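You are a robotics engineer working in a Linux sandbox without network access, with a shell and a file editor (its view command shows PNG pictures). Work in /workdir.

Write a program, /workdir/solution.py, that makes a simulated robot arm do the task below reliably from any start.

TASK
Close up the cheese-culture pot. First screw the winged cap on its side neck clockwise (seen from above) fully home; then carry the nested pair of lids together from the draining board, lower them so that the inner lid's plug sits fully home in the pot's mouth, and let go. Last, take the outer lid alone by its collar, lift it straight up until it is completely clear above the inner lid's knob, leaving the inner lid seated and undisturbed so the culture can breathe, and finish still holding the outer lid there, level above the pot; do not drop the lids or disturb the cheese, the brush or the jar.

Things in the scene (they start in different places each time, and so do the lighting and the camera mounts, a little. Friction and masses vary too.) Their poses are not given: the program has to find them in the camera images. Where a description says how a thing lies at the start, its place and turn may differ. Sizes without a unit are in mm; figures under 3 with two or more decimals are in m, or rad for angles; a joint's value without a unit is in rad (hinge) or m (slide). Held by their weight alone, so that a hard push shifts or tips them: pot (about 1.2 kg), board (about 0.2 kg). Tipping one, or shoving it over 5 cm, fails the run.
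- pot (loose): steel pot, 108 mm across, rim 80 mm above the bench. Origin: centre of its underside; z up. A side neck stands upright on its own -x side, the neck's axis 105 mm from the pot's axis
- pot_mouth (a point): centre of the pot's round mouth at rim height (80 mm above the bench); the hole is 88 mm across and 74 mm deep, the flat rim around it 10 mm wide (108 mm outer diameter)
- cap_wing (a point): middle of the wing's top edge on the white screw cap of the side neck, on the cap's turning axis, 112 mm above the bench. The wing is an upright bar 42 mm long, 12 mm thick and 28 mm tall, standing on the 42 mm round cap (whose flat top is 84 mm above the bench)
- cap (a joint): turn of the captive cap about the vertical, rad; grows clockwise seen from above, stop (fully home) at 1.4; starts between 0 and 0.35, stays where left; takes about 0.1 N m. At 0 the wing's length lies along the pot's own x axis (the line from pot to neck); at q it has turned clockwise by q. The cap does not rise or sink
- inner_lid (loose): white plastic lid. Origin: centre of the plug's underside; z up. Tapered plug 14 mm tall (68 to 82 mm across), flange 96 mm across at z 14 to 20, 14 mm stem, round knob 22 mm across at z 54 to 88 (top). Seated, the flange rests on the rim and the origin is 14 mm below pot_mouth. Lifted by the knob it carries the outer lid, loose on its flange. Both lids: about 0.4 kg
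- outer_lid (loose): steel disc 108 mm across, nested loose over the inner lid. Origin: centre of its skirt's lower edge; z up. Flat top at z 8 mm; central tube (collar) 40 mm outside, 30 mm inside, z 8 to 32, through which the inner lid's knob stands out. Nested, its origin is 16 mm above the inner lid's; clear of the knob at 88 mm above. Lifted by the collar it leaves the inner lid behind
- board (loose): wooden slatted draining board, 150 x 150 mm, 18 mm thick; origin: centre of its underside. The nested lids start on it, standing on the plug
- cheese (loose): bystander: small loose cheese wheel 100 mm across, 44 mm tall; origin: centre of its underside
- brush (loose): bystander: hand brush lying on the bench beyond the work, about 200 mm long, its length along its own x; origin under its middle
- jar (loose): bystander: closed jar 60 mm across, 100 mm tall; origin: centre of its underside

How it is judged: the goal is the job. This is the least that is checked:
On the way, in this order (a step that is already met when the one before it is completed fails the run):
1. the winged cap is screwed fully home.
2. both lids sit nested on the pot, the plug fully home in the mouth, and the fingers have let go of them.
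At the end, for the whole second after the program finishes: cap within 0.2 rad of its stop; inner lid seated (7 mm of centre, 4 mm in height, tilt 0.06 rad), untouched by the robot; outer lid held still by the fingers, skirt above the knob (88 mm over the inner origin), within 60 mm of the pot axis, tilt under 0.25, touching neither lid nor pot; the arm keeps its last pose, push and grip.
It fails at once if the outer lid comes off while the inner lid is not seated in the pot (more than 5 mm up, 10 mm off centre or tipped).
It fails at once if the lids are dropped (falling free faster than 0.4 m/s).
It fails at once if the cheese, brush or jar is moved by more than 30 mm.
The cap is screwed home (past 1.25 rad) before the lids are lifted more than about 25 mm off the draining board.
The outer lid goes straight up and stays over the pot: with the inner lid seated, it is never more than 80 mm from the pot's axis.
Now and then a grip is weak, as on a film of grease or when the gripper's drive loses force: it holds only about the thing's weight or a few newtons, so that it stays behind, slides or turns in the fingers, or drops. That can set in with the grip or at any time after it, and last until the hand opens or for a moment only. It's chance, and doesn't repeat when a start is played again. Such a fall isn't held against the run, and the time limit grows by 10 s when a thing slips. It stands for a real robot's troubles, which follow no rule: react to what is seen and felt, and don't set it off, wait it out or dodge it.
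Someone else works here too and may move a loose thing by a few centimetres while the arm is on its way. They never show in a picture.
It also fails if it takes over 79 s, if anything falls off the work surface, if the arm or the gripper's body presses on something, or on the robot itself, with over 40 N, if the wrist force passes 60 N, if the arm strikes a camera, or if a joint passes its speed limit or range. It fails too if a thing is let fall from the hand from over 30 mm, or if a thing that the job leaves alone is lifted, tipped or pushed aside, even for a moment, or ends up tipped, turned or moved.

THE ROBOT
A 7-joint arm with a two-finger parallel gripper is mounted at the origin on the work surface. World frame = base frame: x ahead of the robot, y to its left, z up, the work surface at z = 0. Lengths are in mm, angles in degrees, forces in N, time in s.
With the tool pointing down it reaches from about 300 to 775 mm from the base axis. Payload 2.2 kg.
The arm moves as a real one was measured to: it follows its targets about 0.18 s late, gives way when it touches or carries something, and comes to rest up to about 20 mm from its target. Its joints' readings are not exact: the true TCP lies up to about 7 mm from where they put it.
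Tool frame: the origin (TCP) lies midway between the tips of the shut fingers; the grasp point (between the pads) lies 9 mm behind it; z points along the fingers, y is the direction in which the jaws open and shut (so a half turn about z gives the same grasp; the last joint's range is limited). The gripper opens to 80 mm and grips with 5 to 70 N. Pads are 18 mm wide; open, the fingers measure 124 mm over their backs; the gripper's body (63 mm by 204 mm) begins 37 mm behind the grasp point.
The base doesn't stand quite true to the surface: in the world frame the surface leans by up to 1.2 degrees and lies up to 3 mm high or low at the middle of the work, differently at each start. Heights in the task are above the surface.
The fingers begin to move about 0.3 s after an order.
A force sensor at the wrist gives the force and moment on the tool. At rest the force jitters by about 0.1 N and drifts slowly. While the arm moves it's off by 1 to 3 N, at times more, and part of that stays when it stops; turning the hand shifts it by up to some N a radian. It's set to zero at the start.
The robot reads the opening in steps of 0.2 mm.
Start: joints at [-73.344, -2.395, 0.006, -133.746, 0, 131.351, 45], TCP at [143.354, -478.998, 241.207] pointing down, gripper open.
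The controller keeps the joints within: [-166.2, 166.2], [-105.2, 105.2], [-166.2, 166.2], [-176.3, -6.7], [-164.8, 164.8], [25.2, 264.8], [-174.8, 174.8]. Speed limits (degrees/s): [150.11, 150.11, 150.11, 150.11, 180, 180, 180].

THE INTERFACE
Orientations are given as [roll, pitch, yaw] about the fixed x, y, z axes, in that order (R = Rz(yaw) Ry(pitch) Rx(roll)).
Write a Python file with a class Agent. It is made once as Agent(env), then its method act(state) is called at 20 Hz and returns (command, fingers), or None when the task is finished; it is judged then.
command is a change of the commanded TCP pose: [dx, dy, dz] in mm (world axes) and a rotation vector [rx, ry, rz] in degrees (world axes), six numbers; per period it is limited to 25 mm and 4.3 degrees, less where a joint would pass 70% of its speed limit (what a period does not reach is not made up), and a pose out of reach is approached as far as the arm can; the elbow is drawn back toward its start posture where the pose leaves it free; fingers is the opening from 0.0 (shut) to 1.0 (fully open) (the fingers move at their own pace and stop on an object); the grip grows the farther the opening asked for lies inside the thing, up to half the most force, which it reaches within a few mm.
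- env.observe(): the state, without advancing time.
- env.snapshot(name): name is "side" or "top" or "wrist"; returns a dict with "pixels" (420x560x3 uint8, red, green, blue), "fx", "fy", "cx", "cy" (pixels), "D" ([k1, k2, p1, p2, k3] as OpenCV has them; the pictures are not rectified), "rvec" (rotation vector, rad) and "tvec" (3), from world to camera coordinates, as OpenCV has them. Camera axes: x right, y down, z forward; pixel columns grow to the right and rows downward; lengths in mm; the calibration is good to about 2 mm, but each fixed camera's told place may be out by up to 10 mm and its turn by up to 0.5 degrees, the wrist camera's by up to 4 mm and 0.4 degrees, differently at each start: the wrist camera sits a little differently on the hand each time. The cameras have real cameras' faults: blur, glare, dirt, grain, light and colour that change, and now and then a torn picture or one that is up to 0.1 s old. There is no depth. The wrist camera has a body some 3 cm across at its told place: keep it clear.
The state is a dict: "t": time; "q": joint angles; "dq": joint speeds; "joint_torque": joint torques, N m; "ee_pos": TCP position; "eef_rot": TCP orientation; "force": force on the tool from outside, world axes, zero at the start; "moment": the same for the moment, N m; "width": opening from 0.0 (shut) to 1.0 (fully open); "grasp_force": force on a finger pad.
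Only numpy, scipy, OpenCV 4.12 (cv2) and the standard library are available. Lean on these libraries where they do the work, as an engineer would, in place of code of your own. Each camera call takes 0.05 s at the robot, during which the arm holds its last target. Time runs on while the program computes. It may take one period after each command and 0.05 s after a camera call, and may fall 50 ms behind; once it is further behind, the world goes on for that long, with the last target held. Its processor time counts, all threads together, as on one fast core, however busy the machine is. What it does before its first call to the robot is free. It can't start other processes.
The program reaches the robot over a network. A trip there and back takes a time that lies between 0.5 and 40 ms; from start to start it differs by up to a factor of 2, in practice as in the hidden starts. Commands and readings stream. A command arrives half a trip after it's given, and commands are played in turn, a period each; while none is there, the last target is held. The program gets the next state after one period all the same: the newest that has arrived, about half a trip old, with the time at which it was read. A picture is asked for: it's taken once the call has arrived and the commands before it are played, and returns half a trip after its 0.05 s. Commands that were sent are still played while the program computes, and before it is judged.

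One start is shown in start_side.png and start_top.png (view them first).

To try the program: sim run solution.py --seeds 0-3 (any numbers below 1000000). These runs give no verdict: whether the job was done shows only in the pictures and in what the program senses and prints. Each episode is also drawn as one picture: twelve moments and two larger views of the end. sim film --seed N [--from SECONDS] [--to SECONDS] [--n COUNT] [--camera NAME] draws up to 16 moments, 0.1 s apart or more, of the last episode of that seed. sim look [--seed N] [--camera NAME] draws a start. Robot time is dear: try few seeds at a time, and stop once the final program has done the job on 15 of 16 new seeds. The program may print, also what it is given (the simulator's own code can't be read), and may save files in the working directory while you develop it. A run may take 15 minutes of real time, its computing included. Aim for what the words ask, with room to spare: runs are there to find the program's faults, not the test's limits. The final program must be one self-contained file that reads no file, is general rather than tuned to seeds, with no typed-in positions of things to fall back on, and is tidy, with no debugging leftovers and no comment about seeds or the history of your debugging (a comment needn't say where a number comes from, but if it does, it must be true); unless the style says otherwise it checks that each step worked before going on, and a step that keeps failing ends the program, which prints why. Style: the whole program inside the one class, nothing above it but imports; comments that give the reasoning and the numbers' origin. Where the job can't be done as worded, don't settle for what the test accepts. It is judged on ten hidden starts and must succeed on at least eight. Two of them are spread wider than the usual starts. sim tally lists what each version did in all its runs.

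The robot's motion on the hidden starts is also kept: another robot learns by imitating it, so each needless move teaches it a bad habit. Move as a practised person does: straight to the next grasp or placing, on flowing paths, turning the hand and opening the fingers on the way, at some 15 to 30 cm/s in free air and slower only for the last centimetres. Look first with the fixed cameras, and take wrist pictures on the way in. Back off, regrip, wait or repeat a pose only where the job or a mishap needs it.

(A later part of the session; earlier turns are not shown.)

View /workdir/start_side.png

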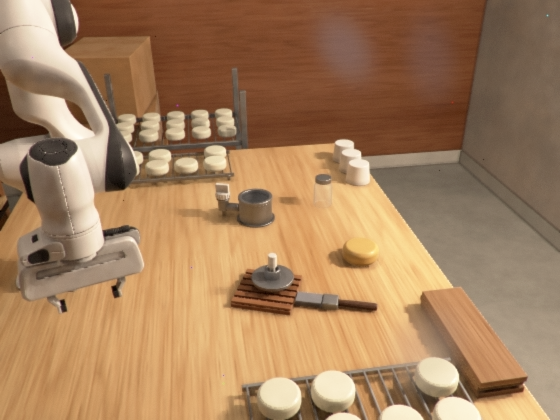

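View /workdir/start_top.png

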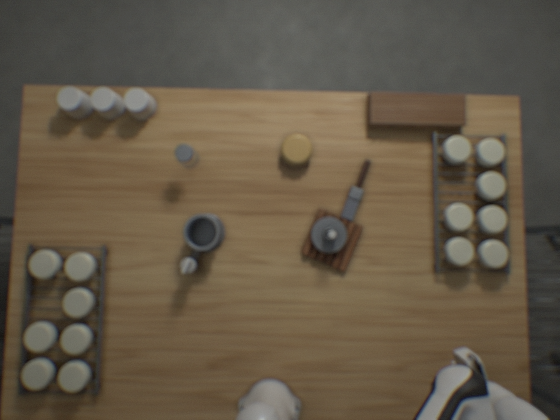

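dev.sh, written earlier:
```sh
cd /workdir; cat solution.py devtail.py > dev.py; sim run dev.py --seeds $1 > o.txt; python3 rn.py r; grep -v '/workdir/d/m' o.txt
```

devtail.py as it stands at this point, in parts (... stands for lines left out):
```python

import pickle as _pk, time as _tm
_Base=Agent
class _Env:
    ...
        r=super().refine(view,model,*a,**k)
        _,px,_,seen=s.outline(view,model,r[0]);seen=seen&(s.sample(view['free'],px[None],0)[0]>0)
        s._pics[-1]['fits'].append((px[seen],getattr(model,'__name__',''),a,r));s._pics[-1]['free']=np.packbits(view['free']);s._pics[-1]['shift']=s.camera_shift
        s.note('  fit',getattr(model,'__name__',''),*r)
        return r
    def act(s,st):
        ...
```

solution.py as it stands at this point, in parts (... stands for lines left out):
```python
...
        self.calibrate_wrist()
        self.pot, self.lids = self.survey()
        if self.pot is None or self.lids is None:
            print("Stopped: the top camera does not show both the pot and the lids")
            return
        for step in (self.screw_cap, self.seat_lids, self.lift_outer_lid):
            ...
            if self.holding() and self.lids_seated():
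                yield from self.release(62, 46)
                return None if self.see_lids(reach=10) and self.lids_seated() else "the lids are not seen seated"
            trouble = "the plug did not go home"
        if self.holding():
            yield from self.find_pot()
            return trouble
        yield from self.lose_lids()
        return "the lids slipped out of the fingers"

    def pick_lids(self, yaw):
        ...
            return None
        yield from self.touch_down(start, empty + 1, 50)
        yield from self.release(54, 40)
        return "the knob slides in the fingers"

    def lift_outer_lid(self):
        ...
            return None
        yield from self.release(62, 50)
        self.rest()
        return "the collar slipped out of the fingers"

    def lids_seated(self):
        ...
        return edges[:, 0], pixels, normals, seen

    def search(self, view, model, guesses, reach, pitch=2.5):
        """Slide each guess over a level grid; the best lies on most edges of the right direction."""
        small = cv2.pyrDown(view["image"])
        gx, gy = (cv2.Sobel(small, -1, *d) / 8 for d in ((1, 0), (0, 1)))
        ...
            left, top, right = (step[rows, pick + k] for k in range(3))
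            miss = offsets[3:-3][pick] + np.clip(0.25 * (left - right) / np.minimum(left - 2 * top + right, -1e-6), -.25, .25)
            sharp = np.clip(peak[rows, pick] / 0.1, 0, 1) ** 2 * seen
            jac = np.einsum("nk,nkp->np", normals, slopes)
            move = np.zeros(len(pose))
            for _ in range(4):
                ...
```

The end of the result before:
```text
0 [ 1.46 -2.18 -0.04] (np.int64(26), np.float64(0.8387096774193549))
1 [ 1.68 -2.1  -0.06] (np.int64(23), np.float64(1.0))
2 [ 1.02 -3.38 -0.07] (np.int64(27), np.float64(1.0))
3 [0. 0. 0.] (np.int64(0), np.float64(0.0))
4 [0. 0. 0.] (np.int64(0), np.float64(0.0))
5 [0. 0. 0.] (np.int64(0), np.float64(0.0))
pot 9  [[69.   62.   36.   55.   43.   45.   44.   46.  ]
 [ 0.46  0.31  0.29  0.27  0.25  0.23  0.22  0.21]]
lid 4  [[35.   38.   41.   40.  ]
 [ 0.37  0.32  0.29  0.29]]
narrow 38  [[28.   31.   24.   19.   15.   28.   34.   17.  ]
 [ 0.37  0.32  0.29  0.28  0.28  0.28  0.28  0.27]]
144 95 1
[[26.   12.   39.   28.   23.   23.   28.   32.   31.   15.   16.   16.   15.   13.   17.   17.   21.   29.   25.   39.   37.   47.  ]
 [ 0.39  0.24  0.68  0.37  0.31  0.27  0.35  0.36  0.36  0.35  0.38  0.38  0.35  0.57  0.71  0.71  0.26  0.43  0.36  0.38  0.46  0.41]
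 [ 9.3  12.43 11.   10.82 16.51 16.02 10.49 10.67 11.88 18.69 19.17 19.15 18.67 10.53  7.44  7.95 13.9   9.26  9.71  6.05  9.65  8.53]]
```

```bash
cd /workdir; cat > w.py <<'E'
import pickle,numpy as np,sys
np.set_printoptions(precision=2,suppress=True,linewidth=200)
for k in sys.argv[1:]:
    log,pics,notes=pickle.load(open(f'd/r{k}.pkl','rb'));T=lambda w,i=-1:[float(n.split()[0]) for n in notes if n.split()[1]==w][i]
    t=np.array([s['t'] for s in log]);F=np.array([s['force'] for s in log]);q=np.array([s['q'] for s in log]);P=np.array([s['ee_pos'] for s in log])
    f=lambda a,b:np.median(F[(t>a)&(t<b),2])
    e=f(T('palm'),T('touched')-.1);L=(t>T('lift'))
    print(k,'both %.2f outer %.2f %.2f palm sd %.2f'%(e-f(T('seat')-1,T('seat')),e-f(T('lift')+.4,99),e-f(t[-1]-.25,99),F[(t>T('palm'))&(t<T('touched')-.1),2].std()),'q7',q[:,6].min().round(),q[:,6].max().round(),'q4',q[:,3].min().round(),'lift dev',abs(P[L]-P[L][0]).max(0),'Fxy',np.ptp(F[L][:,:2],axis=0))
E
python3 w.py 0 1 2 3 4 5
```

```text
0 both 3.76 outer 1.70 1.73 palm sd 0.17 q7 35.0 154.0 q4 -149.0 lift dev [ 2.55  2.01 88.84] Fxy [1.11 1.9 ]
1 both 3.26 outer 1.44 1.03 palm sd 0.27 q7 -8.0 102.0 q4 -159.0 lift dev [ 2.61  0.26 88.54] Fxy [1.4  1.35]
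2 both 3.72 outer 2.14 2.16 palm sd 0.25 q7 33.0 152.0 q4 -142.0 lift dev [ 2.38  1.76 88.08] Fxy [1.08 1.32]
3 both 3.40 outer 1.27 1.02 palm sd 0.27 q7 7.0 135.0 q4 -160.0 lift dev [ 1.46  2.25 88.49] Fxy [1.42 1.75]
4 both 3.86 outer 1.74 1.43 palm sd 0.21 q7 34.0 151.0 q4 -143.0 lift dev [ 1.9   3.14 88.3 ] Fxy [1.35 1.64]
5 both 3.68 outer 1.46 1.37 palm sd 0.24 q7 -84.0 45.0 q4 -175.0 lift dev [ 2.16  1.95 89.04] Fxy [1.31 1.6 ]
```

```bash
cd /workdir; cp solution.py v1.py; cat > solution.py <<'E'
from collections import deque

import cv2
import numpy as np
from scipy.spatial.transform import Rotation


class Agent:
    """Screws the cap home, seats the nested lids on the pot, then lifts the outer lid off again.

    The top camera finds the things roughly. On the way in, edge models built from the task's
    sizes are fitted to wrist pictures, which places them to a millimetre or two relative to the
    hand. The hand points straight down throughout. The job is a generator that moves a reference
    pose and yields once a period; servo() makes the soft, sticky arm follow that reference.

    Units are mm, rad, N and s unless stated. The poses that are tracked:
      pot  = [x, y, z of the bench under the cap's axis, yaw of the pot, turn of the cap]
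      lids = [x, y of the outer lid, z of the inner lid's origin, x, y of the knob off that axis]
      held = lids[:3] less the TCP while a lid is in the hand, else None
    """

    UP = np.array([0.0, 0.0, 1.0])
    TRIES = 4
    CAP_STOP = 1.4
    # TCP heights. The wing spans 84 to 112 over the bench, so the 18 mm pads lie wholly on it.
    WING_GRIP = 93
    # Over the inner lid's origin. Low on the knob (54 to 88), which leaves the most knob to slide
    # on, yet 8 mm clear of the collar's top (16 + 32).
    KNOB_GRIP = 56
    # The palm is 37 + 9 mm behind the TCP, so it meets the knob's top when the fingertips are
    # 6 mm down the collar. That is the deepest grip on the collar from above.
    COLLAR_GRIP = 88 - 46
    # Weights as the wrist sensor reads them; they only offset the arm's sag.
    BOTH_LIDS, OUTER_LID = 3.7, 1.7
    # A sound grip reads 35 N on a pad (half of the most force).
    WEAK_GRIP = 22

    # Franka arm, modified Denavit-Hartenberg rows: a, d, twist (degrees).
    LINKS = ((0, 333, 0), (0, 0, -90), (0, 316, 90), (82.5, 0, 90), (-82.5, 384, -90), (0, 0, 90), (88, 0, 90))
    # The arm behaves as springs at the joints (N m/rad) and at the flange (N/m, N m/rad) that pull
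    # against dry joint friction (N m). A model with these values matches logged free moves to
    # about 1.5 mm; it trails a steady move by LAG seconds, network and damping included.
    JOINT_SPRINGS = np.diag([29, 22, 36, 18, 26, 18, 7.3])
    FLANGE_SPRINGS = np.diag([400, 400, 400, 15, 15, 15])
    JOINT_FRICTION = np.array([0.85, 0.75, 1.0, 0.75, 0.5, 0.45, 0.36])
    LAG = 0.26

    # Outlines of the open pads in the wrist camera's frame, on a plane PAD_DEPTH ahead of it:
    # traced in a wrist picture and centred on the mean of 16 mountings of the camera.
    PAD_DEPTH = 101.5
    PAD_OUTLINES = (((-32.9, 28.9), (-23.7, 29.0), (-22.9, 30.1), (-23.0, 32.7)),
                    ((-22.3, 36.0), (-22.3, 40.4), (-23.3, 44.6)),
                    ((-24.4, 48.1), (-26.2, 53.2), (-34.4, 53.4)),
                    ((64.3, 28.4), (54.1, 28.5), (52.8, 30.5), (52.8, 32.2)),
                    ((53.3, 34.0), (51.7, 36.4), (52.0, 41.2), (53.6, 44.3)),
                    ((56.1, 47.9), (59.5, 53.0), (67.9, 53.4)))

    def __init__(self, env):
        self.env = env
        self.steps = self.job()
        self.state = None
        self.opening = 80
        self.size = 0                       # width of the thing last gripped
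        self.held, self.load = None, 0.0
        self.sightings = deque(maxlen=3)    # latest wrist fits of the thing being approached
        self.lifts = deque(maxlen=7)        # latest upward forces on the tool
        self.trail = deque(maxlen=20)       # latest reference poses, with their times
        self.trim = np.zeros(6)
        self.slip = np.zeros(7)

    def act(self, state):
        # A period with a picture in it lasts longer; the reference keeps its speed through it.
        self.dt = 0.05 if self.state is None else float(np.clip(state["t"] - self.now, 0.02, 0.12))
        self.state, self.now = state, state["t"]
        self.tcp = np.array(state["ee_pos"], float)
        self.hand = Rotation.from_euler("xyz", state["eef_rot"], degrees=True)
        self.width = 80 * state["width"]
        self.lifts.append(state["force"][2])
        try:
            next(self.steps)
        except StopIteration:
            return None
        return self.servo(), self.opening / 80

    # ---------------------------------------------------------------- the job
    # Each step returns None once it has checked its result, or else says what went wrong and
    # leaves the hand ready for another try.

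    def job(self):
        self.yaw = np.radians(self.state["eef_rot"][2])
        self.rest()
        self.sent = self.tcp, self.hand
        self.parked = self.tcp, self.yaw
        self.calibrate_wrist()
        for _ in range(self.TRIES):
            self.pot, self.lids = self.survey()
            if self.pot is not None and self.lids is not None:
                break
        else:
            print("Stopped: the top camera does not show both the pot and the lids")
            return
        for step in (self.screw_cap, self.seat_lids, self.lift_outer_lid):
            for _ in range(self.TRIES):
                trouble = yield from step()
                if not trouble:
                    break
                print(f"{step.__name__} at {self.now:.1f} s: {trouble}")
            else:
                print(f"Stopped: {step.__name__} keeps failing ({trouble})")
                return
        print("Done: cap home, inner lid seated, outer lid held clear above it")

    def screw_cap(self):
        # Of the grasps half a turn apart, take the nearest that keeps the last joint
        # 12 degrees inside its range (174.8) over the whole turn.
        wing, home = self.pot[3] - self.pot[4], self.pot[3] - self.CAP_STOP

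        def cost(flip):
            wrist = max(abs(self.wrist_angle(self.pot, yaw + flip)) for yaw in (wing, home))
            return abs(wing + flip - self.yaw) + 1000 * max(0, wrist - np.radians(163))

        flip = min(np.pi * np.arange(-2, 4), key=cost)

        def aim():
            return self.pot[:3] + self.WING_GRIP * self.UP, self.pot[3] - self.pot[4] + flip

        self.opening = 46
        trouble = yield from self.approach(aim, self.see_pot, gate=45)
        if trouble:
            yield from self.find_pot()
            return trouble
        felt = False
        if (yield from self.grip(12, *aim())):
            felt = yield from self.turn_home(self.pot[3] - self.CAP_STOP + flip)
            self.pot[4] = self.pot[3] + flip - self.hand_yaw()
        yield from self.release(46, clear=15)
        # Look back on the way up: the wing shows how far the cap really went, and the pot, which
        # may have turned a little at the stop, is measured afresh for the lids.
        for height in (126, 138, 150):
            yield from self.rise(self.pot[2] + height)
            self.sightings.clear()
            if self.see_pot(reach=15, turns=np.r_[self.pot[4], np.linspace(0, self.CAP_STOP, 6)]):
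                # The turn is seen to about 0.05 rad; a felt stop is trusted within twice that.
                if self.pot[4] > self.CAP_STOP - (0.11 if felt else 0.06):
                    return None
        return f"the cap is not seen to be home (it stands at {self.pot[4]:.2f} rad)"

    def turn_home(self, home):
        """Turn clockwise to the cap's stop, expected at hand yaw `home`. True if the stop is felt."""
        place, moments, until = self.ref, deque(maxlen=10), self.now + 4
        felt = False
        while not felt and self.holding() and self.hand_yaw() > home - 0.1 and self.now < until:
            self.steer(place, home - 0.4, turn=np.clip(4 * (self.yaw - home), 0.22, 1.1))
            yield
            moments.append(self.state["moment"][2])
            # The cap runs at about 0.1 N m and the pot starts to turn on the bench at about
            # 0.25, so a rise of 0.07 N m near the expected angle is taken for the stop.
            felt = self.hand_yaw() < home + 0.15 and moments[-1] - np.median(moments) > 0.07
        self.rest()
        return felt and self.width < 13.5

    def seat_lids(self):
        # The knob is round, so keep the hand's yaw unless the last joint would near its limit.
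        yaw = self.yaw
        for place in (self.lids, self.mouth()):
            wrist = self.wrist_angle(place, yaw)
            yaw += wrist - np.clip(wrist, -2.7, 2.7)
        if self.held is None:
            if self.lids_seated():
                return None
            trouble = yield from self.pick_lids(yaw)
            if trouble:
                return trouble

        def aim():
            return self.mouth() - 14 * self.UP - self.held, yaw

        # The plug travels 40 + 30 over its seat, 24 mm above the wing, the tallest thing about.
        trouble = yield from self.approach(aim, self.see_mouth, gate=40, arch=30, short=20)
        if not trouble:
            hanging = np.median(self.lifts)
            yield from self.touch_down(aim()[0], hanging + self.load + 0.3, speed=25)
            self.see_held()
            self.lids[:3] = self.tcp + self.held
            if self.holding() and self.lids_seated():
                yield from self.release(62, clear=46)
                self.weight = np.median(self.lifts) - hanging
                self.sightings.append(self.lids.copy())
                self.see_lids(reach=10, knob=False)
                return None if self.lids_seated() else "the lids did not stay seated"
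            trouble = "the plug did not go home"
        if self.holding():
            yield from self.find_pot()
            return trouble
        yield from self.find_lids()
        return "the lids slipped out of the fingers"

    def pick_lids(self, yaw):
        def aim():
            return self.knob() + self.KNOB_GRIP * self.UP, yaw

        self.opening = 54
        trouble = yield from self.approach(aim, self.see_lids, gate=54)
        empty = np.median(self.lifts)
        if not trouble and not (yield from self.grip(22, *aim())):
            trouble = "no firm grip on the knob"
        if trouble:
            yield from self.find_lids()
            return trouble
        start = self.tcp
        self.held, self.load = self.lids[:3] - start, self.BOTH_LIDS
        yield from self.rise(start[2] + 10, speed=90)
        self.see_held()
        if self.holding() and not self.weak() and self.held[2] > self.lids[2] - start[2] - 5:
            return None
        # Still over the board: set them down and take hold afresh.
        yield from self.touch_down(start, empty + 1.5, speed=30, beyond=0)
        yield from self.release(54, clear=40)
        return "the knob slides in the fingers"

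    def lift_outer_lid(self):
        def beside_knob():
            return self.knob() + self.KNOB_GRIP * self.UP, self.yaw

        if not self.lids_seated():
            return (yield from self.seat_lids()) or "the lids had to be seated again"
        self.opening = 62
        off = beside_knob()[0] - self.tcp
        if np.hypot(off[0], off[1]) > 6 or abs(off[2]) > 18:
            trouble = yield from self.approach(beside_knob, self.see_lids, gate=54)
            if trouble:
                yield from self.find_lids()
                return trouble
        # With only 6 mm of collar to hold, the height is felt rather than seen: the palm brushes
        # the knob's top, straight along the lid's seating direction, and eases off again.
        goal = self.knob() + self.COLLAR_GRIP * self.UP
        empty = np.median(self.lifts)
        yield from self.touch_down(goal, empty + 1.5, speed=11)
        if not (yield from self.grip(39, np.r_[goal[:2], self.tcp[2] + 0.4], self.yaw)):
            trouble = "no firm grip on the collar"
        else:
            trouble = yield from self.raise_collar(empty)
        if trouble:
            yield from self.release(62, clear=50)
            self.sightings.clear()
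            self.see_lids(reach=15, knob=False)
        return trouble

    def raise_collar(self, empty):
        start = self.tcp
        self.held, self.load = self.lids[:3] - start, self.OUTER_LID
        self.see_held()
        taken = self.held[2]
        # The collar passes the knob with 4 mm to spare all round, so it follows the knob's own
        # line, which leans with the bench. 72 mm clears the knob; 88 leaves room.
        lean = np.r_[self.lids[3:], 0] / 64
        still = weak = 0.0
        while self.holding() and still < 0.25 and weak < 0.25:
            self.steer(start + lean * min(self.ref[2] - start[2], 64) + 88 * self.UP, self.yaw, climb=65)
            yield
            still += self.dt * (self.tcp[2] > start[2] + 85)
            weak = weak + self.dt if self.weak() else 0.0
        if not self.holding():
            self.rest()
            return "the collar slipped out of the fingers"
        self.see_held()
        if self.weak() or weak >= 0.25 or self.held[2] < taken - 2:
            trouble = "the collar slides in the fingers"
        elif empty - np.median(self.lifts) > max(self.weight, self.BOTH_LIDS) - 0.6:
            trouble = "the inner lid has come along, by the weight"
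        else:
            return None
        yield from self.touch_down(start, empty + 1.5, speed=20, beyond=0)
        return trouble

    def find_pot(self):
        """After a miss: look from higher up and, failing that, with the top camera."""
        look = self.see_pot if self.held is None else self.see_mouth
        if not (yield from self.look_out(self.mouth(), lambda: look(100))):
            yield from self.travel(*self.parked)
            pot = self.survey()[0]
            if pot is not None:
                self.pot[[0, 1, 3]] = pot[[0, 1, 3]]

    def find_lids(self):
        """As find_pot. Lids that slipped out may stand on the bench, on the board or in the pot."""
        if self.held is not None:
            self.lids[:2] = (self.tcp + self.held)[:2]
        yield from self.release(62, clear=0)
        heights = self.pot[2] + np.array([-6, 4, 14, 24, 66])
        if not (yield from self.look_out(self.lids, lambda: self.see_lids(110, heights))):
            yield from self.travel(*self.parked)
            lids = self.survey()[1]
            if lids is not None:
                self.lids = lids

    def mouth(self):
        return self.pot[:3] + [105 * np.cos(self.pot[3]), 105 * np.sin(self.pot[3]), 80]

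    def knob(self):
        """The point on the knob's axis at the height of the inner lid's origin."""
        return self.lids[:3] + [self.lids[3], self.lids[4], 0]

    def lids_seated(self):
        # A plug that has missed rests on the rim: up to 14 mm high and 10 mm or more off centre.
        off = self.lids[:3] - self.mouth() + 14 * self.UP
        return np.hypot(off[0], off[1]) < 9 and abs(off[2]) < 6

    def holding(self):
        return abs(self.width - self.size) < 5

    def weak(self):
        return self.state["grasp_force"] < self.WEAK_GRIP

    def hand_yaw(self):
        """The measured yaw, on the same winding as the reference."""
        return self.yaw + (np.radians(self.state["eef_rot"][2]) - self.yaw + np.pi) % (2 * np.pi) - np.pi

    @staticmethod
    def wrist_angle(place, yaw):
        """The last joint's angle with the hand down: as at the start, 45 degrees when it faces outward."""
        return np.pi / 4 + np.arctan2(place[1], place[0]) - yaw

    # ---------------------------------------------------------------- moves

    def approach(self, aim, look, gate, arch=70, short=7):
        """Fly to the pose aim() down a funnel, taking wrist pictures with look() on the way in.

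        The hand stays `gate` above the goal, and up to `arch` more while far off, until a picture
        from near by agrees with the aim; normally that comes soon enough not to stop. The move
        ends `short` of the goal, still under way, so that the next one flows on from it.
        """
        self.sightings.clear()
        calm, until = np.array(self.state["force"]), self.now + 12
        confirmed, slipped, looked, waited = False, False, -1.0, 0.0
        while self.now < until and waited < 1.5:
            if self.held is not None and not self.holding():
                return "the load is gone"
            slipped |= self.held is not None and self.weak()
            goal, yaw = aim()
            real_gap = np.linalg.norm((goal - self.tcp)[:2])
            if self.now - looked > 0.26:
                if real_gap < 90 and (self.tcp[2] - goal[2] > gate - 8 or not confirmed):
                    looked = self.now
                    if look():
                        confirmed = real_gap < 45 and np.linalg.norm((aim()[0] - goal)[:2]) < 6
                elif slipped:
                    looked, slipped = self.now, False
                    self.see_held()
                goal, yaw = aim()
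            gap = np.linalg.norm((goal - self.ref)[:2])
            lined_up = confirmed and gap < 9 and abs(yaw - self.yaw) < 0.12
            height = 0 if lined_up else gate + min(arch, 0.7 * gap)
            self.steer(goal + height * self.UP, yaw, climb=90 if lined_up else 150, rise_first=True)
            yield
            if np.linalg.norm(self.state["force"] - calm) > 12:
                self.rest()
                return "bumped into something on the way"
            if lined_up and self.ref[2] - goal[2] < short:
                return None
            waited += self.dt * (gap < 9 and not confirmed)
        return "the wrist camera does not find the goal"

    def travel(self, goal, yaw):
        until = self.now + 6
        while np.linalg.norm(goal - self.tcp) > 8 and self.now < until:
            self.steer(goal, yaw, rise_first=True)
            yield

    def look_out(self, place, look):
        """Look from 270 mm up, a little behind `place`, where the picture covers most ground round it."""
        yield from self.travel(np.r_[place[:2] - 30 * self.hand.apply([1, 0, 0])[:2], 270], self.yaw)
        self.sightings.clear()
        return look() or look()

    def rise(self, height, speed=150):
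        """Go straight up until the TCP passes `height`, without braking for it."""
        goal, until = np.r_[self.ref[:2], height + 45], self.now + 2
        while self.tcp[2] < height and self.now < until:
            self.steer(goal, self.yaw, climb=speed)
            yield

    def touch_down(self, goal, force, speed, beyond=6):
        """Sink, slowing to `speed` near `goal`, until the upward force passes `force`."""
        trim, until = self.trim[2], self.now + 6
        while self.tcp[2] > goal[2] - beyond and self.state["force"][2] < force and self.now < until:
            above = max(0, self.ref[2] - goal[2] - 4)
            self.steer(goal - 25 * self.UP, self.yaw, climb=min(speed + 2 * above, 70))
            yield
        self.trim[2] = trim     # what the integrator gathered against the contact is no sag
        self.rest()

    def grip(self, size, place, yaw):
        """Close on a thing `size` wide while the hand settles. True if the grip is firm.

        Asking for 8 mm less gives the full force, and keeps fingers that lose the collar from
        closing on the knob behind it. A grip that feels weak is opened and taken again.
        """
        self.size = size
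        for _ in range(2):
            self.opening = size - 8
            until, touching = self.now + 1.3, 0.0
            while self.weak() and touching < 0.3 and self.now < until:
                self.steer(place, yaw, climb=90)
                yield
                touching += self.dt * self.holding()
            if not self.holding() or not self.weak():
                return self.holding()
            yield from self.release(size + 14, clear=size + 8)
        return False

    def release(self, opening, clear):
        """Open the hand where it is, and wait until the fingers are `clear` apart."""
        self.opening, self.held, self.load = opening, None, 0.0
        place, until = self.ref, self.now + 1.5
        while self.width < clear and self.now < until:
            self.steer(place, self.yaw)
            yield

    def rest(self):
        """Stop the reference where the hand really is, so that it does not push on."""
        self.ref, self.yaw = self.tcp, self.hand_yaw()
        self.velocity, self.spin = np.zeros(3), 0.0
        self.trail.clear()

    def steer(self, goal, yaw, climb=150, turn=1.3, rise_first=False):
        """Move the reference one period toward a goal that may shift, with bounded acceleration."""

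        def pace(distance, top, brake):
            # Steady braking that ends in a soft, exponential landing.
            soft = brake / 7
            return min(top, np.sqrt(2 * brake * distance + soft ** 2) - soft)

        to_go = goal - self.ref
        gap = np.linalg.norm(to_go[:2])
        speed = 260 * (np.clip(1 - to_go[2] / 50, 0.02, 1) if rise_first else 1)
        across = to_go[:2] / max(gap, 1e-9) * pace(gap, speed, 350)
        # The elbow runs out of range near 300 mm from the base, so a path bends round that.
        radius = np.linalg.norm(self.ref[:2])
        room = radius - min(330, np.linalg.norm(goal[:2]) - 30)
        across += self.ref[:2] / radius * max(0, -2 * room - across @ self.ref[:2] / radius)
        change = np.r_[across, np.sign(to_go[2]) * pace(abs(to_go[2]), climb, 300)] - self.velocity
        self.velocity = self.velocity + change * min(1, 600 * self.dt / (np.linalg.norm(change) + 1e-9))
        self.ref = self.ref + self.velocity * self.dt
        spin = np.sign(yaw - self.yaw) * pace(abs(yaw - self.yaw), turn, 2.5)
        self.spin += np.clip(spin - self.spin, -4 * self.dt, 4 * self.dt)
        self.yaw += self.spin * self.dt

    # ---------------------------------------------------------------- following the reference

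    def jacobians(self):
        """The Jacobians of the TCP and of the flange (107 mm past the last joint), in m and rad."""
        frame, axes, origins = np.eye(4), [], []
        for (a, d, twist), angle in zip(self.LINKS, np.radians(self.state["q"])):
            ct, st, c, s = np.cos(np.radians(twist)), np.sin(np.radians(twist)), np.cos(angle), np.sin(angle)
            frame = frame @ [[c, -s, 0, a], [s * ct, c * ct, -st, -d * st], [s * st, c * st, ct, d * ct], [0, 0, 0, 1]]
            axes.append(frame[:3, 2])
            origins.append(frame[:3, 3])
        axes, origins = np.array(axes), np.array(origins)
        return [np.vstack([np.cross(axes, point - origins).T / 1000, axes.T])
                for point in (self.tcp, origins[-1] + 107 * axes[-1])]

    def servo(self):
        """The command: the reference, plus the spring stretch that overcomes friction and load.

        Left alone, friction lets the arm stick some 5 mm off its target, more than the collar's
        clearance. A mild PI term on the error from where the arm is due takes up the remainder.
        """

        def down(yaw):
            return Rotation.from_euler("xyz", [np.pi, 0, yaw])

        self.trail.append((self.now, *self.ref, self.yaw))
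        times, *tracks = np.array(self.trail).T
        due = np.array([np.interp(self.now - self.LAG, times, track) for track in tracks])
        error = np.r_[(due[:3] - self.tcp) / 1000, (down(due[3]) * self.hand.inv()).as_rotvec()]
        tip, flange = self.jacobians()
        # Each joint's friction term swings over to the side the joint should move to within
        # 0.004 rad of wanted travel. Only 80 % is supplied, since too much makes the arm hunt.
        wanted = np.linalg.pinv(tip) @ (np.r_[self.velocity / 1000, 0, 0, self.spin] + 3 * error)
        self.slip = np.clip(self.slip + wanted * self.dt / 0.004, -1, 1)
        torque = 0.8 * self.JOINT_FRICTION * self.slip + tip[2] * self.load
        stiffness = self.JOINT_SPRINGS + flange.T @ self.FLANGE_SPRINGS @ flange
        limit = np.repeat([0.02, 0.05], 3)      # the arm rests up to 20 mm from its target
        self.trim = np.clip(self.trim + 1.5 * self.dt * np.clip(error, -limit / 5, limit / 5), -limit, limit)
        offset = tip @ np.linalg.solve(stiffness, torque) + self.trim + 0.4 * error
        # Staying inside the limits of a period (25 mm, 4.3 degrees) keeps `sent` true to the robot's target.
        place, facing = self.sent
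        shift = self.ref + 1000 * offset[:3] - place
        turn = (Rotation.from_rotvec(offset[3:]) * down(self.yaw) * facing.inv()).as_rotvec(degrees=True)
        shift *= min(1, 22 / (np.linalg.norm(shift) + 1e-9))
        turn *= min(1, 4.2 / (np.linalg.norm(turn) + 1e-9))
        self.sent = place + shift, Rotation.from_rotvec(turn, degrees=True) * facing
        return np.r_[shift, turn]

    # ---------------------------------------------------------------- finding the things

    def survey(self):
        """Rough poses of the pot and the lids from the top camera; None for one that is not there.

        Both are grey discs 108 mm across. The pot is dark inside and has the white cap 105 mm
        off; the lids have the white knob in the middle and the dark board around. Each cue is
        capped, so that no single strong one can pass off a cup or a cheese as either.
        """
        view = self.view(self.env.snapshot("top"))
        cell = 4.0
        x, y = np.meshgrid(np.arange(150, 900, cell), np.arange(-620, 620, cell), indexing="ij")
        turns = np.radians(np.arange(0, 360, 3))

        def plane(z, blur):
            image = self.sample(view["image"], self.project(view, np.dstack([x, y, np.full_like(x, z)])))
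            return cv2.split(cv2.GaussianBlur(image, (0, 0), blur / cell))

        def around(image, radius, every=10):
            """For each cell, the values on a ring about it (12 of them by default)."""
            shifts = np.rint(-radius / cell * np.c_[np.cos(turns), np.sin(turns)][::every]).astype(int)
            return np.array([np.roll(image, shift, (0, 1)) for shift in shifts])

        def all_but(count, values):
            return np.sort(values, axis=0)[count]

        def roundness(channels, radius):
            """1 where edges run all along a ring, whatever their contrast."""
            gx, gy = np.gradient(np.array(channels), axis=(1, 2))
            power = (gx * gx + gy * gy).sum(0) + 0.02 ** 2
            straight, skew = (gx * gx - gy * gy).sum(0) / power, (2 * gx * gy).sum(0) / power
            double = 2 * turns[::5, None, None]
            return (around(straight, radius, 5) * np.cos(double) + around(skew, radius, 5) * np.sin(double)).mean(0)

        in_reach = abs(np.hypot(x, y) - 540) < 260
        light, grey = plane(95, 5)
        cap = all_but(2, grey - around(grey, 32)) + 2 * np.minimum(all_but(5, light - around(light, 32)), 0.25)
        knob = all_but(3, light - around(light, 24))

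        light, grey = plane(75, 4)
        disc = all_but(3, np.minimum(around(grey, 44), around(grey, 20)) - around(grey, 74))
        hollow = all_but(4, around(light, 49) - around(light, 28))
        necks = around(cap, 105, 1) + np.minimum(around(grey, 72, 1) - np.median(around(grey, 74), axis=0), 0.3) / 2
        pots = in_reach * (np.minimum(disc, 0.4) + 2 * np.minimum(hollow, 0.1) + np.minimum(necks.max(0), 0.6)
                           + roundness((light, grey), 55) / 2 - np.maximum(cv2.dilate(knob, np.ones((5, 5))), 0))
        i = np.unravel_index(pots.argmax(), x.shape)
        neck = turns[necks[:, i[0], i[1]].argmax()]
        # The cap starts between 0 and 0.35 rad; the wrist camera will tell where.
        pot = np.array([x[i] + 105 * np.cos(neck), y[i] + 105 * np.sin(neck), 0, neck - np.pi, 0.17])

        light, grey = plane(40, 5)
        disc = all_but(1, np.minimum(around(grey, 42), around(grey, 22)) - around(grey, 66))
        board = all_but(5, np.median(around(light, 125), axis=0) - around(light, 66))
        lids = (np.minimum(disc, 0.5) + 2 * np.minimum(cv2.dilate(knob, np.ones((3, 3))), 0.15)
                + np.minimum(board, 0.15) + roundness((light, grey), 53) / 2)
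        lids *= in_reach & (np.hypot(x - x[i], y - y[i]) > 100)
        j = np.unravel_index(lids.argmax(), x.shape)
        # In sample pictures the pot scores over 1.4 and the lids over 0.85.
        return pot if pots[i] > 0.8 else None, np.array([x[j], y[j], 18, 0, 0]) if lids[j] > 0.5 else None

    def calibrate_wrist(self):
        """The wrist camera sits up to 4 mm off its told place; where it sees the pads tells how."""
        corners = [np.c_[line, np.full(len(line), self.PAD_DEPTH)] for line in self.PAD_OUTLINES]
        pads = np.concatenate([self.line(a, b, 8) for line in corners for a, b in zip(line, line[1:])])

        def model(shift, eye):
            return pads + [shift, np.zeros(3)], np.ones(len(pads), bool)

        self.camera_shift = np.zeros(3)
        for _ in range(3):
            shot = self.env.snapshot("wrist")
            view = self.view(dict(shot, rvec=np.zeros(3), tvec=np.zeros(3)))
            start = self.search(view, model, [np.array([0, 0, z]) for z in (-2.0, 2.0)], 6, pitch=0.75)
            shift, _, share = self.refine(view, model, start, np.zeros(3), np.full(3, 3.0))
            if share > 0.6:
                self.camera_shift = shift
                break
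        view = self.view(shot, self.camera_shift)
        self.hand_in_camera = view["rot"] @ self.hand.as_matrix()
        self.tcp_in_camera = view["rot"] @ (self.tcp - view["eye"])

    def wrist_view(self):
        """A wrist picture with the fingers masked out and the TCP's place when it was taken."""
        view = self.view(self.env.snapshot("wrist"), self.camera_shift)
        view["tcp"] = view["eye"] + self.tcp_in_camera @ view["rot"]
        inside, outside = self.width / 2 - 2, max(self.width, self.opening) / 2
        for side in (1, -1):
            finger = np.array([[x, side * y, z] for x in (-11, 10) for z, thick in ((-1, 16), (-45, 26))
                               for y in (inside, outside + thick)])
            self.hide(view, view["tcp"] + finger @ self.hand_in_camera.T @ view["rot"])
        return view

    def hide(self, view, points):
        cv2.fillConvexPoly(view["free"], cv2.convexHull(self.project(view, points).astype(np.int32)), 0)

    def agree(self, pose):
        """The median of the latest fits outvotes a torn picture; a jump means the thing was moved."""
        if self.sightings and np.linalg.norm((pose - self.sightings[-1])[:2]) > 8:
            self.sightings.clear()
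        self.sightings.append(pose)
        return np.median(self.sightings, axis=0)

    # In the fits below, a true match finds about 0.5 to 0.8 of the visible edge points and a
    # chance match seldom over 0.35. The reach allows for the top camera's error and for a thing
    # that someone has moved by a few centimetres.

    def see_pot(self, reach=60, turns=None):
        view = self.wrist_view()
        if turns is None:
            guesses, loose_z = [self.pot + [0, 0, 0, a, a] for a in (0, -0.07, 0.07)], 6
        else:
            guesses, loose_z = [np.r_[self.pot[:4], turn] for turn in turns], 1
        start = self.search(view, self.pot_edges, guesses, reach)
        prior = np.r_[start[:3], self.pot[3], start[4] + self.pot[3] - start[3]]
        pose, hits, share = self.refine(view, self.pot_edges, start, prior, np.array([10, 10, loose_z, 0.08, 0.2]))
        if hits < 40 or share < 0.42:
            return False
        self.pot = self.agree(pose)
        return True

    def see_lids(self, reach=60, heights=None, knob=True):
        """With the fingers round it too little of the knob shows: knob=False keeps its offset as it is."""
        view = self.wrist_view()
        heights = self.lids[2] + np.array([0, -7, 7]) if heights is None else heights
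        offset, loose = (np.zeros(2), 1.5) if knob else (self.lids[3:], 0.01)
        start = self.search(view, self.lid_edges, [np.r_[self.lids[:2], z, offset] for z in heights], reach)
        pose, hits, share = self.refine(view, self.lid_edges, start, start, np.array([10, 10, 6, loose, loose]))
        if hits < 40 or share < 0.45:
            return False
        self.lids = self.agree(pose)
        return True

    def see_held(self):
        """Measure how the lid hangs, which shows any sliding. Returns the view with the lid masked out."""
        view = self.wrist_view()
        guesses = [np.r_[view["tcp"] + self.held - slide * self.UP, self.lids[3:]] for slide in range(0, 25, 4)]
        start = self.search(view, self.lid_edges, guesses, 5)
        pose, hits, share = self.refine(view, self.lid_edges, start, start, np.array([4, 4, 4, 1, 1]))
        if hits > 25 and share > 0.4:
            self.held = pose[:3] - view["tcp"]
        centre = view["tcp"] + self.held
        self.hide(view, np.concatenate([self.circle(centre + z * self.UP, 56, 32)[:, 0] for z in (16, 24)]))
        return view

    def see_mouth(self, reach=55):
        """Check the pot's place by what shows of it past the carried lids; search only if it is gone."""
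        view = self.see_held()
        pose, hits, share = self.refine(view, self.pot_edges, self.pot, self.pot, np.array([2, 2, 0.5, 0.015, 0.03]))
        if hits >= 14 and share > 0.5:
            self.pot = (self.pot + pose) / 2
            return True
        start = self.search(view, self.pot_edges, [self.pot + [0, 0, 0, a, 0] for a in (0, -0.1, 0.1)], reach)
        pose, hits, share = self.refine(view, self.pot_edges, start, start, np.array([5, 5, 0.5, 0.05, 0.03]))
        if hits < 30 or share < 0.55:
            return False
        self.pot = pose
        return True

    # ---------------------------------------------------------------- edge models
    # A model maps a pose and the camera's place to rows of (edge point, direction of the edge)
    # and says which of them the thing does not hide itself.

    @staticmethod
    def circle(centre, radius, count):
        turn = np.arange(count) * 2 * np.pi / count
        out = np.c_[np.cos(turn), np.sin(turn), np.zeros(count)]
        return np.stack([centre + radius * out, np.cross([0, 0, 1], out)], 1)

    @staticmethod
    def line(start, end, count):
        along = end - start
        points = start + np.outer((np.arange(count) + 0.5) / count, along)
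        return np.stack([points, np.tile(along / np.linalg.norm(along), (count, 1))], 1)

    @staticmethod
    def sight_lines(edges, eye, heights):
        """Where the lines from the edge points to the camera cross the given heights (NaN if they do not)."""
        points = edges[:, None, 0]
        share = (heights - points[..., 2]) / (eye[2] - points[..., 2])
        return points + np.where(share > 0, share, np.nan)[..., None] * (eye - points)

    def pot_edges(self, pose, eye):
        """Rim, cap and wing as the task gives them; the rim's rounded edge and the foot as pictures show them."""
        base, yaw = pose[:3], pose[3]
        axis = base + 105 * np.array([np.cos(yaw), np.sin(yaw), 0])
        wing = Rotation.from_euler("z", yaw - pose[4]).as_matrix()
        corners = base + np.array([[21, 6, 112], [-21, 6, 112], [-21, -6, 112], [21, -6, 112]]) @ wing.T
        parts = [self.circle(axis + 80 * self.UP, 53.5, 72), self.circle(axis + 80 * self.UP, 44, 60),
                 self.circle(axis + 4 * self.UP, 61, 72), self.circle(base + 84 * self.UP, 21, 32)]
        for k, count in enumerate((12, 5, 12, 5)):
            parts.append(self.line(corners[k], corners[(k + 1) % 4], count))
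            parts.append(self.line(corners[k], corners[k] - 28 * self.UP, 4))
        edges = np.concatenate(parts)
        local = (self.sight_lines(edges, eye, base[2] + np.linspace(85, 111.5, 12)) - base) @ wing
        behind_wing = ((abs(local[..., 0]) < 20.9) & (abs(local[..., 1]) < 5.9)).any(1)
        local = self.sight_lines(edges, eye, base[2] + np.linspace(10, 79.5, 6)) - axis
        behind_pot = (np.hypot(local[..., 0], local[..., 1]) < 54.5).any(1)
        return edges, ~(behind_wing | behind_pot)

    def lid_edges(self, pose, eye):
        """Disc, collar and knob, at the task's heights over the inner lid's origin."""
        outer, inner = pose[:3], pose[:3] + [pose[3], pose[4], 0]
        disc = self.circle(outer + 24 * self.UP, 54, 72)
        # Where the skirt faces the camera, its lower edge makes the outline.
        disc[((eye - disc[:, 0]) * (disc[:, 0] - outer))[:, :2].sum(1) > 0, 0, 2] -= 8
        parts = [disc, self.circle(outer + 48 * self.UP, 20, 24), self.circle(outer + 48 * self.UP, 15, 20),
                 self.circle(inner + 88 * self.UP, 11, 24)]
        toward = (eye - inner) * [1, 1, 0]
        distance = max(np.linalg.norm(toward), 12)
        for side in (1, -1):
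            foot = inner + Rotation.from_euler("z", side * np.arccos(11 / distance)).apply(toward) * 11 / distance
            parts.append(self.line(foot + 56 * self.UP, foot + 86 * self.UP, 6))
        edges = np.concatenate(parts)
        local = self.sight_lines(edges, eye, inner[2] + np.linspace(50, 87.5, 12)) - inner
        return edges, ~(np.hypot(local[..., 0], local[..., 1]) < 10.8).any(1)

    # ---------------------------------------------------------------- fitting a model to a picture

    @staticmethod
    def view(shot, shift=(0, 0, 0)):
        """A picture with its camera; `shift` corrects the told place, in the camera's own axes."""
        rot = Rotation.from_rotvec(shot["rvec"]).as_matrix()
        log = np.log(cv2.GaussianBlur(shot["pixels"].astype(np.float32), (0, 0), 0.9) + 20)
        # On a log scale edges hardly depend on the exposure. The channels are brightness and blue
        # over red, which tells steel and white plastic from wood even in a burnt-out picture.
        image = cv2.transform(log, np.float32([[1 / 3, 1 / 3, 1 / 3], [-1.5, 0, 1.5]]))
        free = np.pad(np.ones(np.array(log.shape[:2]) - 8, np.uint8), 4)
        return dict(shot, rot=rot, eye=-rot.T @ np.add(shot["tvec"], shift), image=image, free=free)

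    @staticmethod
    def project(view, points):
        """World points to pixels. Unlike cv2.projectPoints this builds no Jacobian, which the search
        has no time for, and stops the lens polynomial from folding far points back into the picture."""
        cam = (points - view["eye"]) @ view["rot"].T
        depth = np.maximum(cam[..., 2], 1)
        x, y = cam[..., 0] / depth, cam[..., 1] / depth
        r2 = np.minimum(x * x + y * y, 0.8)
        lens = 1 + r2 * (view["D"][0] + r2 * view["D"][1])
        return np.stack([x * lens * view["fx"] + view["cx"], y * lens * view["fy"] + view["cy"]], -1)

    @staticmethod
    def sample(image, pixels, mode=cv2.INTER_LINEAR):
        return cv2.remap(image, pixels.astype(np.float32), None, mode)

    def outline(self, view, model, pose):
        """A model's edge points, their pixels, their normals in the picture, and which can be seen."""
        edges, seen = model(pose, view["eye"])
        pixels = self.project(view, edges[:, 0])
        along = self.project(view, edges[:, 0] + 0.1 * edges[:, 1]) - pixels
        normals = along[:, ::-1] * [1, -1] / (np.linalg.norm(along, axis=1, keepdims=True) + 1e-9)
        return edges[:, 0], pixels, normals, seen

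    def search(self, view, model, guesses, reach, pitch=2.5):
        """Slide each guess over a level grid; the best lies on most edges of the right direction."""

        def pooled(product):
            return cv2.GaussianBlur(product[..., 0] + product[..., 1], (0, 0), 1.3)

        small = cv2.pyrDown(view["image"])
        gx, gy = (cv2.Sobel(small, -1, *order) / 8 for order in ((1, 0), (0, 1)))
        xx, yy, xy = pooled(gx * gx), pooled(gy * gy), pooled(gx * gy)
        # Edge direction as a doubled angle, so that light on dark counts as dark on light does.
        field = cv2.merge([xx - yy, 2 * xy]) * (view["free"][::2, ::2] / (xx + yy + 0.04 ** 2))[..., None]
        steps = np.arange(-reach, reach + 0.1, pitch)
        grid = np.array(np.meshgrid(steps, steps, 0)).reshape(3, -1).T
        results = []
        for guess in guesses:
            points, _, normals, seen = (part[::2] for part in self.outline(view, model, guess))
            nx, ny = normals[seen].T
            found = self.sample(field, self.project(view, points[seen] + grid[:, None]) / 2)
            score = found[..., 0] @ (nx * nx - ny * ny) + found[..., 1] @ (2 * nx * ny)
            results.append((score.max(), guess + np.pad(grid[score.argmax()], (0, len(guess) - 3))))
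        return max(results, key=lambda result: result[0])[1]

    def refine(self, view, model, pose, prior, spread):
        """Pull the model onto the nearest edges, in narrowing windows, held to prior +- spread.

        Returns the pose, and the number and the share of the visible points that lie on an edge.
        """
        pose = np.array(pose, float)
        pixels = self.outline(view, model, pose)[1]
        slopes = 100 * np.stack([self.outline(view, model, pose + nudge)[1] - pixels
                                 for nudge in np.diag(spread) / 100], -1)
        for window in (9, 6, 4, 3, 3):
            _, pixels, normals, seen = self.outline(view, model, pose)
            seen = seen & (self.sample(view["free"], pixels[None], cv2.INTER_NEAREST)[0] > 0)
            offsets = np.arange(-window - 1, window + 1.1, 0.5)
            rays = pixels[:, None] + offsets[:, None] * normals[:, None]
            sideways = normals[:, None, ::-1] * [1.5, -1.5]
            profile = np.mean([self.sample(view["image"], rays + k * sideways) for k in (-1, 0, 1)], axis=0)
            step = np.linalg.norm(profile[:, 4:] - profile[:, :-4], axis=2)
            peaks = step[:, 1:-1] * ((step[:, 1:-1] >= step[:, 2:]) & (step[:, 1:-1] > step[:, :-2]))
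            offsets = offsets[3:-3]
            pick = (np.minimum(peaks, 0.25) * np.exp(-(offsets / window) ** 2)).argmax(1)
            miss = offsets[pick]
            sharp = np.clip(peaks[np.arange(len(pick)), pick] / 0.1, 0, 1) ** 2 * seen
            # Least squares, reweighted against stray edges, with 2 pixels of noise per point.
            jacobian = np.einsum("nk,nkp->np", normals, slopes)
            move = np.zeros(len(pose))
            for _ in range(4):
                weight = sharp / (1 + ((miss - jacobian @ move) / (window / 3)) ** 2) / 2 ** 2
                move = np.linalg.solve(jacobian.T @ (jacobian * weight[:, None]) + np.eye(len(pose)),
                                       jacobian.T @ (weight * miss) + (prior - pose) / spread)
            pose += move * spread
        hits = np.count_nonzero((sharp > 0.15) & (abs(miss - jacobian @ move) < 1.5))
        return pose, hits, hits / max(seen.sum(), 1)
E
python3 - <<'E'
s=open('/workdir/solution.py').read()
s=s.replace("        self.held, self.load = None, 0.0\n        self.sightings","        self.held, self.load = None, 0.0\n        self.weight = self.BOTH_LIDS        # of both lids, weighed when they are set down\n        self.sightings",1)
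s=s.replace("self.weight = np.median(self.lifts) - hanging","self.weight = np.median(self.lifts) - hanging")
open('/workdir/solution.py','w').write(s)
s=open('/workdir/devtail.py').read()
s=s.replace("s.note('  fit',getattr(model,'__name__',''),*r)","s.note(_sys._getframe(1).f_code.co_name,r[0]-(np.r_[view['tcp'],0,0] if _sys._getframe(1).f_code.co_name=='see_held' else 0),*r[1:])").replace("import pickle as _pk,","import sys as _sys, pickle as _pk,")
s+='''
def _wrap(n):
    f=getattr(_Base,n)
    def g(s,*a,**k):
        s.note(n);r=yield from f(s,*a,**k)
        x=(s.tcp-a[0],) if n=='touch_down' else (s.tcp-a[1],s.width) if n=='grip' else (np.degrees(s.hand_yaw()-a[0]),) if n=='turn_home' else ()
        s.note(n+'_end',r,*x);return r
    setattr(Agent,n,g)
for _n in 'approach turn_home touch_down grip raise_collar find_pot find_lids'.split(): _wrap(_n)
'''
open('/workdir/devtail.py','w').write(s)
E
cat > w.py <<'E'
import pickle,numpy as np,sys
np.set_printoptions(precision=1,suppress=True,linewidth=220,floatmode='fixed')
for k in sys.argv[1:]:
    log,pics,notes=pickle.load(open(f'd/r{k}.pkl','rb'));N=lambda w:[n for n in notes if n.split()[1]==w]
    t=np.array([s['t'] for s in log]);q=np.array([s['q'] for s in log]);P=np.array([s['ee_pos'] for s in log]);R=np.array([s['ref'] for s in log])
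    g=np.array([s['grasp_force'] for s in log]);wk=t[(g>0.5)&(g<28)]
    print(k,'q7',q[:,6].min().round(),q[:,6].max().round(),'q4',q[:,3].min().round(),q[:,3].max().round(),'weak',wk[[0,-1]] if len(wk)>2 else '',len(wk),'pics',len(pics),end=' ')
    if N('raise_collar'):
        L=t>float(N('raise_collar')[-1].split()[0]);print('lift err %.1f'%np.linalg.norm((P-R)[L][:,:2],axis=1).max(),end=' ')
    print('turn',[n.split(' ',2)[2] for n in N('turn_home_end')],'q',[round(float(n.split(']')[0].split()[-1]),2) for n in N('see_pot')][-1],'touch',[n.split(' ',3)[3] for n in N('touch_down_end')],'minshare',[min([n.split()[-1] for n in N(w)[1:]]or['-']) for w in('see_pot','see_lids','see_held')])
E
bash dev.sh 6-13 | grep -v drawn; python3 w.py 6 7 8 9 10 11 12 13
```

```text
seed 6: ran (25.59 s, 0.12 s of it while the program computed)
  peaks (forces smoothed over 0.04 s; joint_speed as a share of its limit): {'wrist_N': 4.59, 'joint_speed': 0.32}
  printed:
    lift_outer_lid at 21.1 s: the collar slides in the fingers
    Done: cap home, inner lid seated, outer lid held clear above it
seed 7: ran (21.71 s, 0.14 s of it while the program computed)
  peaks (forces smoothed over 0.04 s; joint_speed as a share of its limit): {'wrist_N': 4.45, 'joint_speed': 0.33}
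  printed:
    Done: cap home, inner lid seated, outer lid held clear above it
seed 8: ran (27.02 s, 0.14 s of it while the program computed)
  peaks (forces smoothed over 0.04 s; joint_speed as a share of its limit): {'wrist_N': 4.53, 'joint_speed': 0.32}; upsets: ['pot was moved 16 mm at 2.8 s']
  printed:
    lift_outer_lid at 22.4 s: the collar slides in the fingers
    Done: cap home, inner lid seated, outer lid held clear above it
seed 9: ran (20.81 s, 0.11 s of it while the program computed)
  peaks (forces smoothed over 0.04 s; joint_speed as a share of its limit): {'wrist_N': 4.78, 'joint_speed': 0.35}; upsets: ['pot was moved 22 mm at 2.2 s']
  printed:
    Done: cap home, inner lid seated, outer lid held clear above it
seed 10: ran (19.25 s, 0.1 s of it while the program computed)
  peaks (forces smoothed over 0.04 s; joint_speed as a share of its limit): {'wrist_N': 4.03, 'joint_speed': 0.33}
  printed:
    Done: cap home, inner lid seated, outer lid held clear above it
seed 11: ran (21.58 s, 0.16 s of it while the program computed)
  peaks (forces smoothed over 0.04 s; joint_speed as a share of its limit): {'wrist_N': 4.72, 'joint_speed': 0.32}
  printed:
    Done: cap home, inner lid seated, outer lid held clear above it
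seed 12: ran (22.97 s, 0.14 s of it while the program computed)
  peaks (forces smoothed over 0.04 s; joint_speed as a share of its limit): {'wrist_N': 5.0, 'joint_speed': 0.35}
  printed:
    Done: cap home, inner lid seated, outer lid held clear above it
seed 13: ran (28.22 s, 0.12 s of it while the program computed)
  peaks (forces smoothed over 0.04 s; joint_speed as a share of its limit): {'wrist_N': 5.04, 'joint_speed': 0.32}; upsets: ['pot was moved 32 mm at 3.4 s']
  printed:
    seat_lids at 13.9 s: the knob slides in the fingers
    lift_outer_lid at 23.1 s: the collar slipped out of the fingers
    Done: cap home, inner lid seated, outer lid held clear above it
8 run
6 q7 19.0 151.0 q4 -141.0 -93.0 weak  2 pics 23 lift err 1.4 turn ['True 0.19'] q 1.42 touch ['[ 1.47  1.02 -1.28]', '[ 0.5   0.82 -0.43]', '[-0.01  0.19  3.76]', '[-0.86 -1.11 -0.03]'] minshare ['0.57', '0.54', '0.61']
7 q7 -82.0 45.0 q4 -160.0 -104.0 weak  0 pics 22 lift err 2.1 turn ['True -5.09'] q 1.45 touch ['[ 0.88 -0.88 -0.03]', '[ 0.77 -0.09 -0.97]'] minshare ['0.38', '0.50', '0.54']
8 q7 1.0 125.0 q4 -137.0 -80.0 weak  1 pics 24 lift err 1.8 turn ['True 0.09'] q 1.38 touch ['[2.19 0.84 1.78]', '[0.41 0.96 0.31]', '[-0.09  0.13  4.3 ]', '[-0.66 -0.19  0.37]'] minshare ['0.51', '0.52', '0.63']
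9 q7 20.0 153.0 q4 -152.0 -112.0 weak  1 pics 22 lift err 1.8 turn ['True 0.99'] q 1.38 touch ['[0.22 1.47 0.49]', '[ 0.6   0.25 -0.14]'] minshare ['0.40', '0.49', '0.60']
10 q7 30.0 157.0 q4 -148.0 -112.0 weak  1 pics 20 lift err 2.1 turn ['True -0.39'] q 1.39 touch ['[1.73 0.74 0.12]', '[ 0.28  0.88 -0.49]'] minshare ['0.60', '0.50', '0.64']
11 q7 36.0 160.0 q4 -141.0 -90.0 weak  1 pics 21 lift err 1.7 turn ['True -0.59'] q 1.41 touch ['[2.26 1.05 1.94]', '[ 0.06 -0.85  0.09]'] minshare ['0.36', '0.45', '0.56']
12 q7 -75.0 45.0 q4 -165.0 -92.0 weak  2 pics 20 lift err 1.9 turn ['True -1.88'] q 1.34 touch ['[-0.3  -1.51 -3.41]', '[ 0.02  0.45 -0.98]'] minshare ['0.49', '0.40', '0.42']
13 q7 -82.0 45.0 q4 -163.0 -89.0 weak [12.4 22.4] 10 pics 23 lift err 0.9 turn ['True -1.94'] q 1.32 touch ['[ 3.55  0.31 37.13]', '[ 1.49 -1.1  -2.09]', '[ 0.37 -0.39 -0.86]', '[-0.15 -0.08 -0.83]'] minshare ['0.51', '0.44', '0.38']
```

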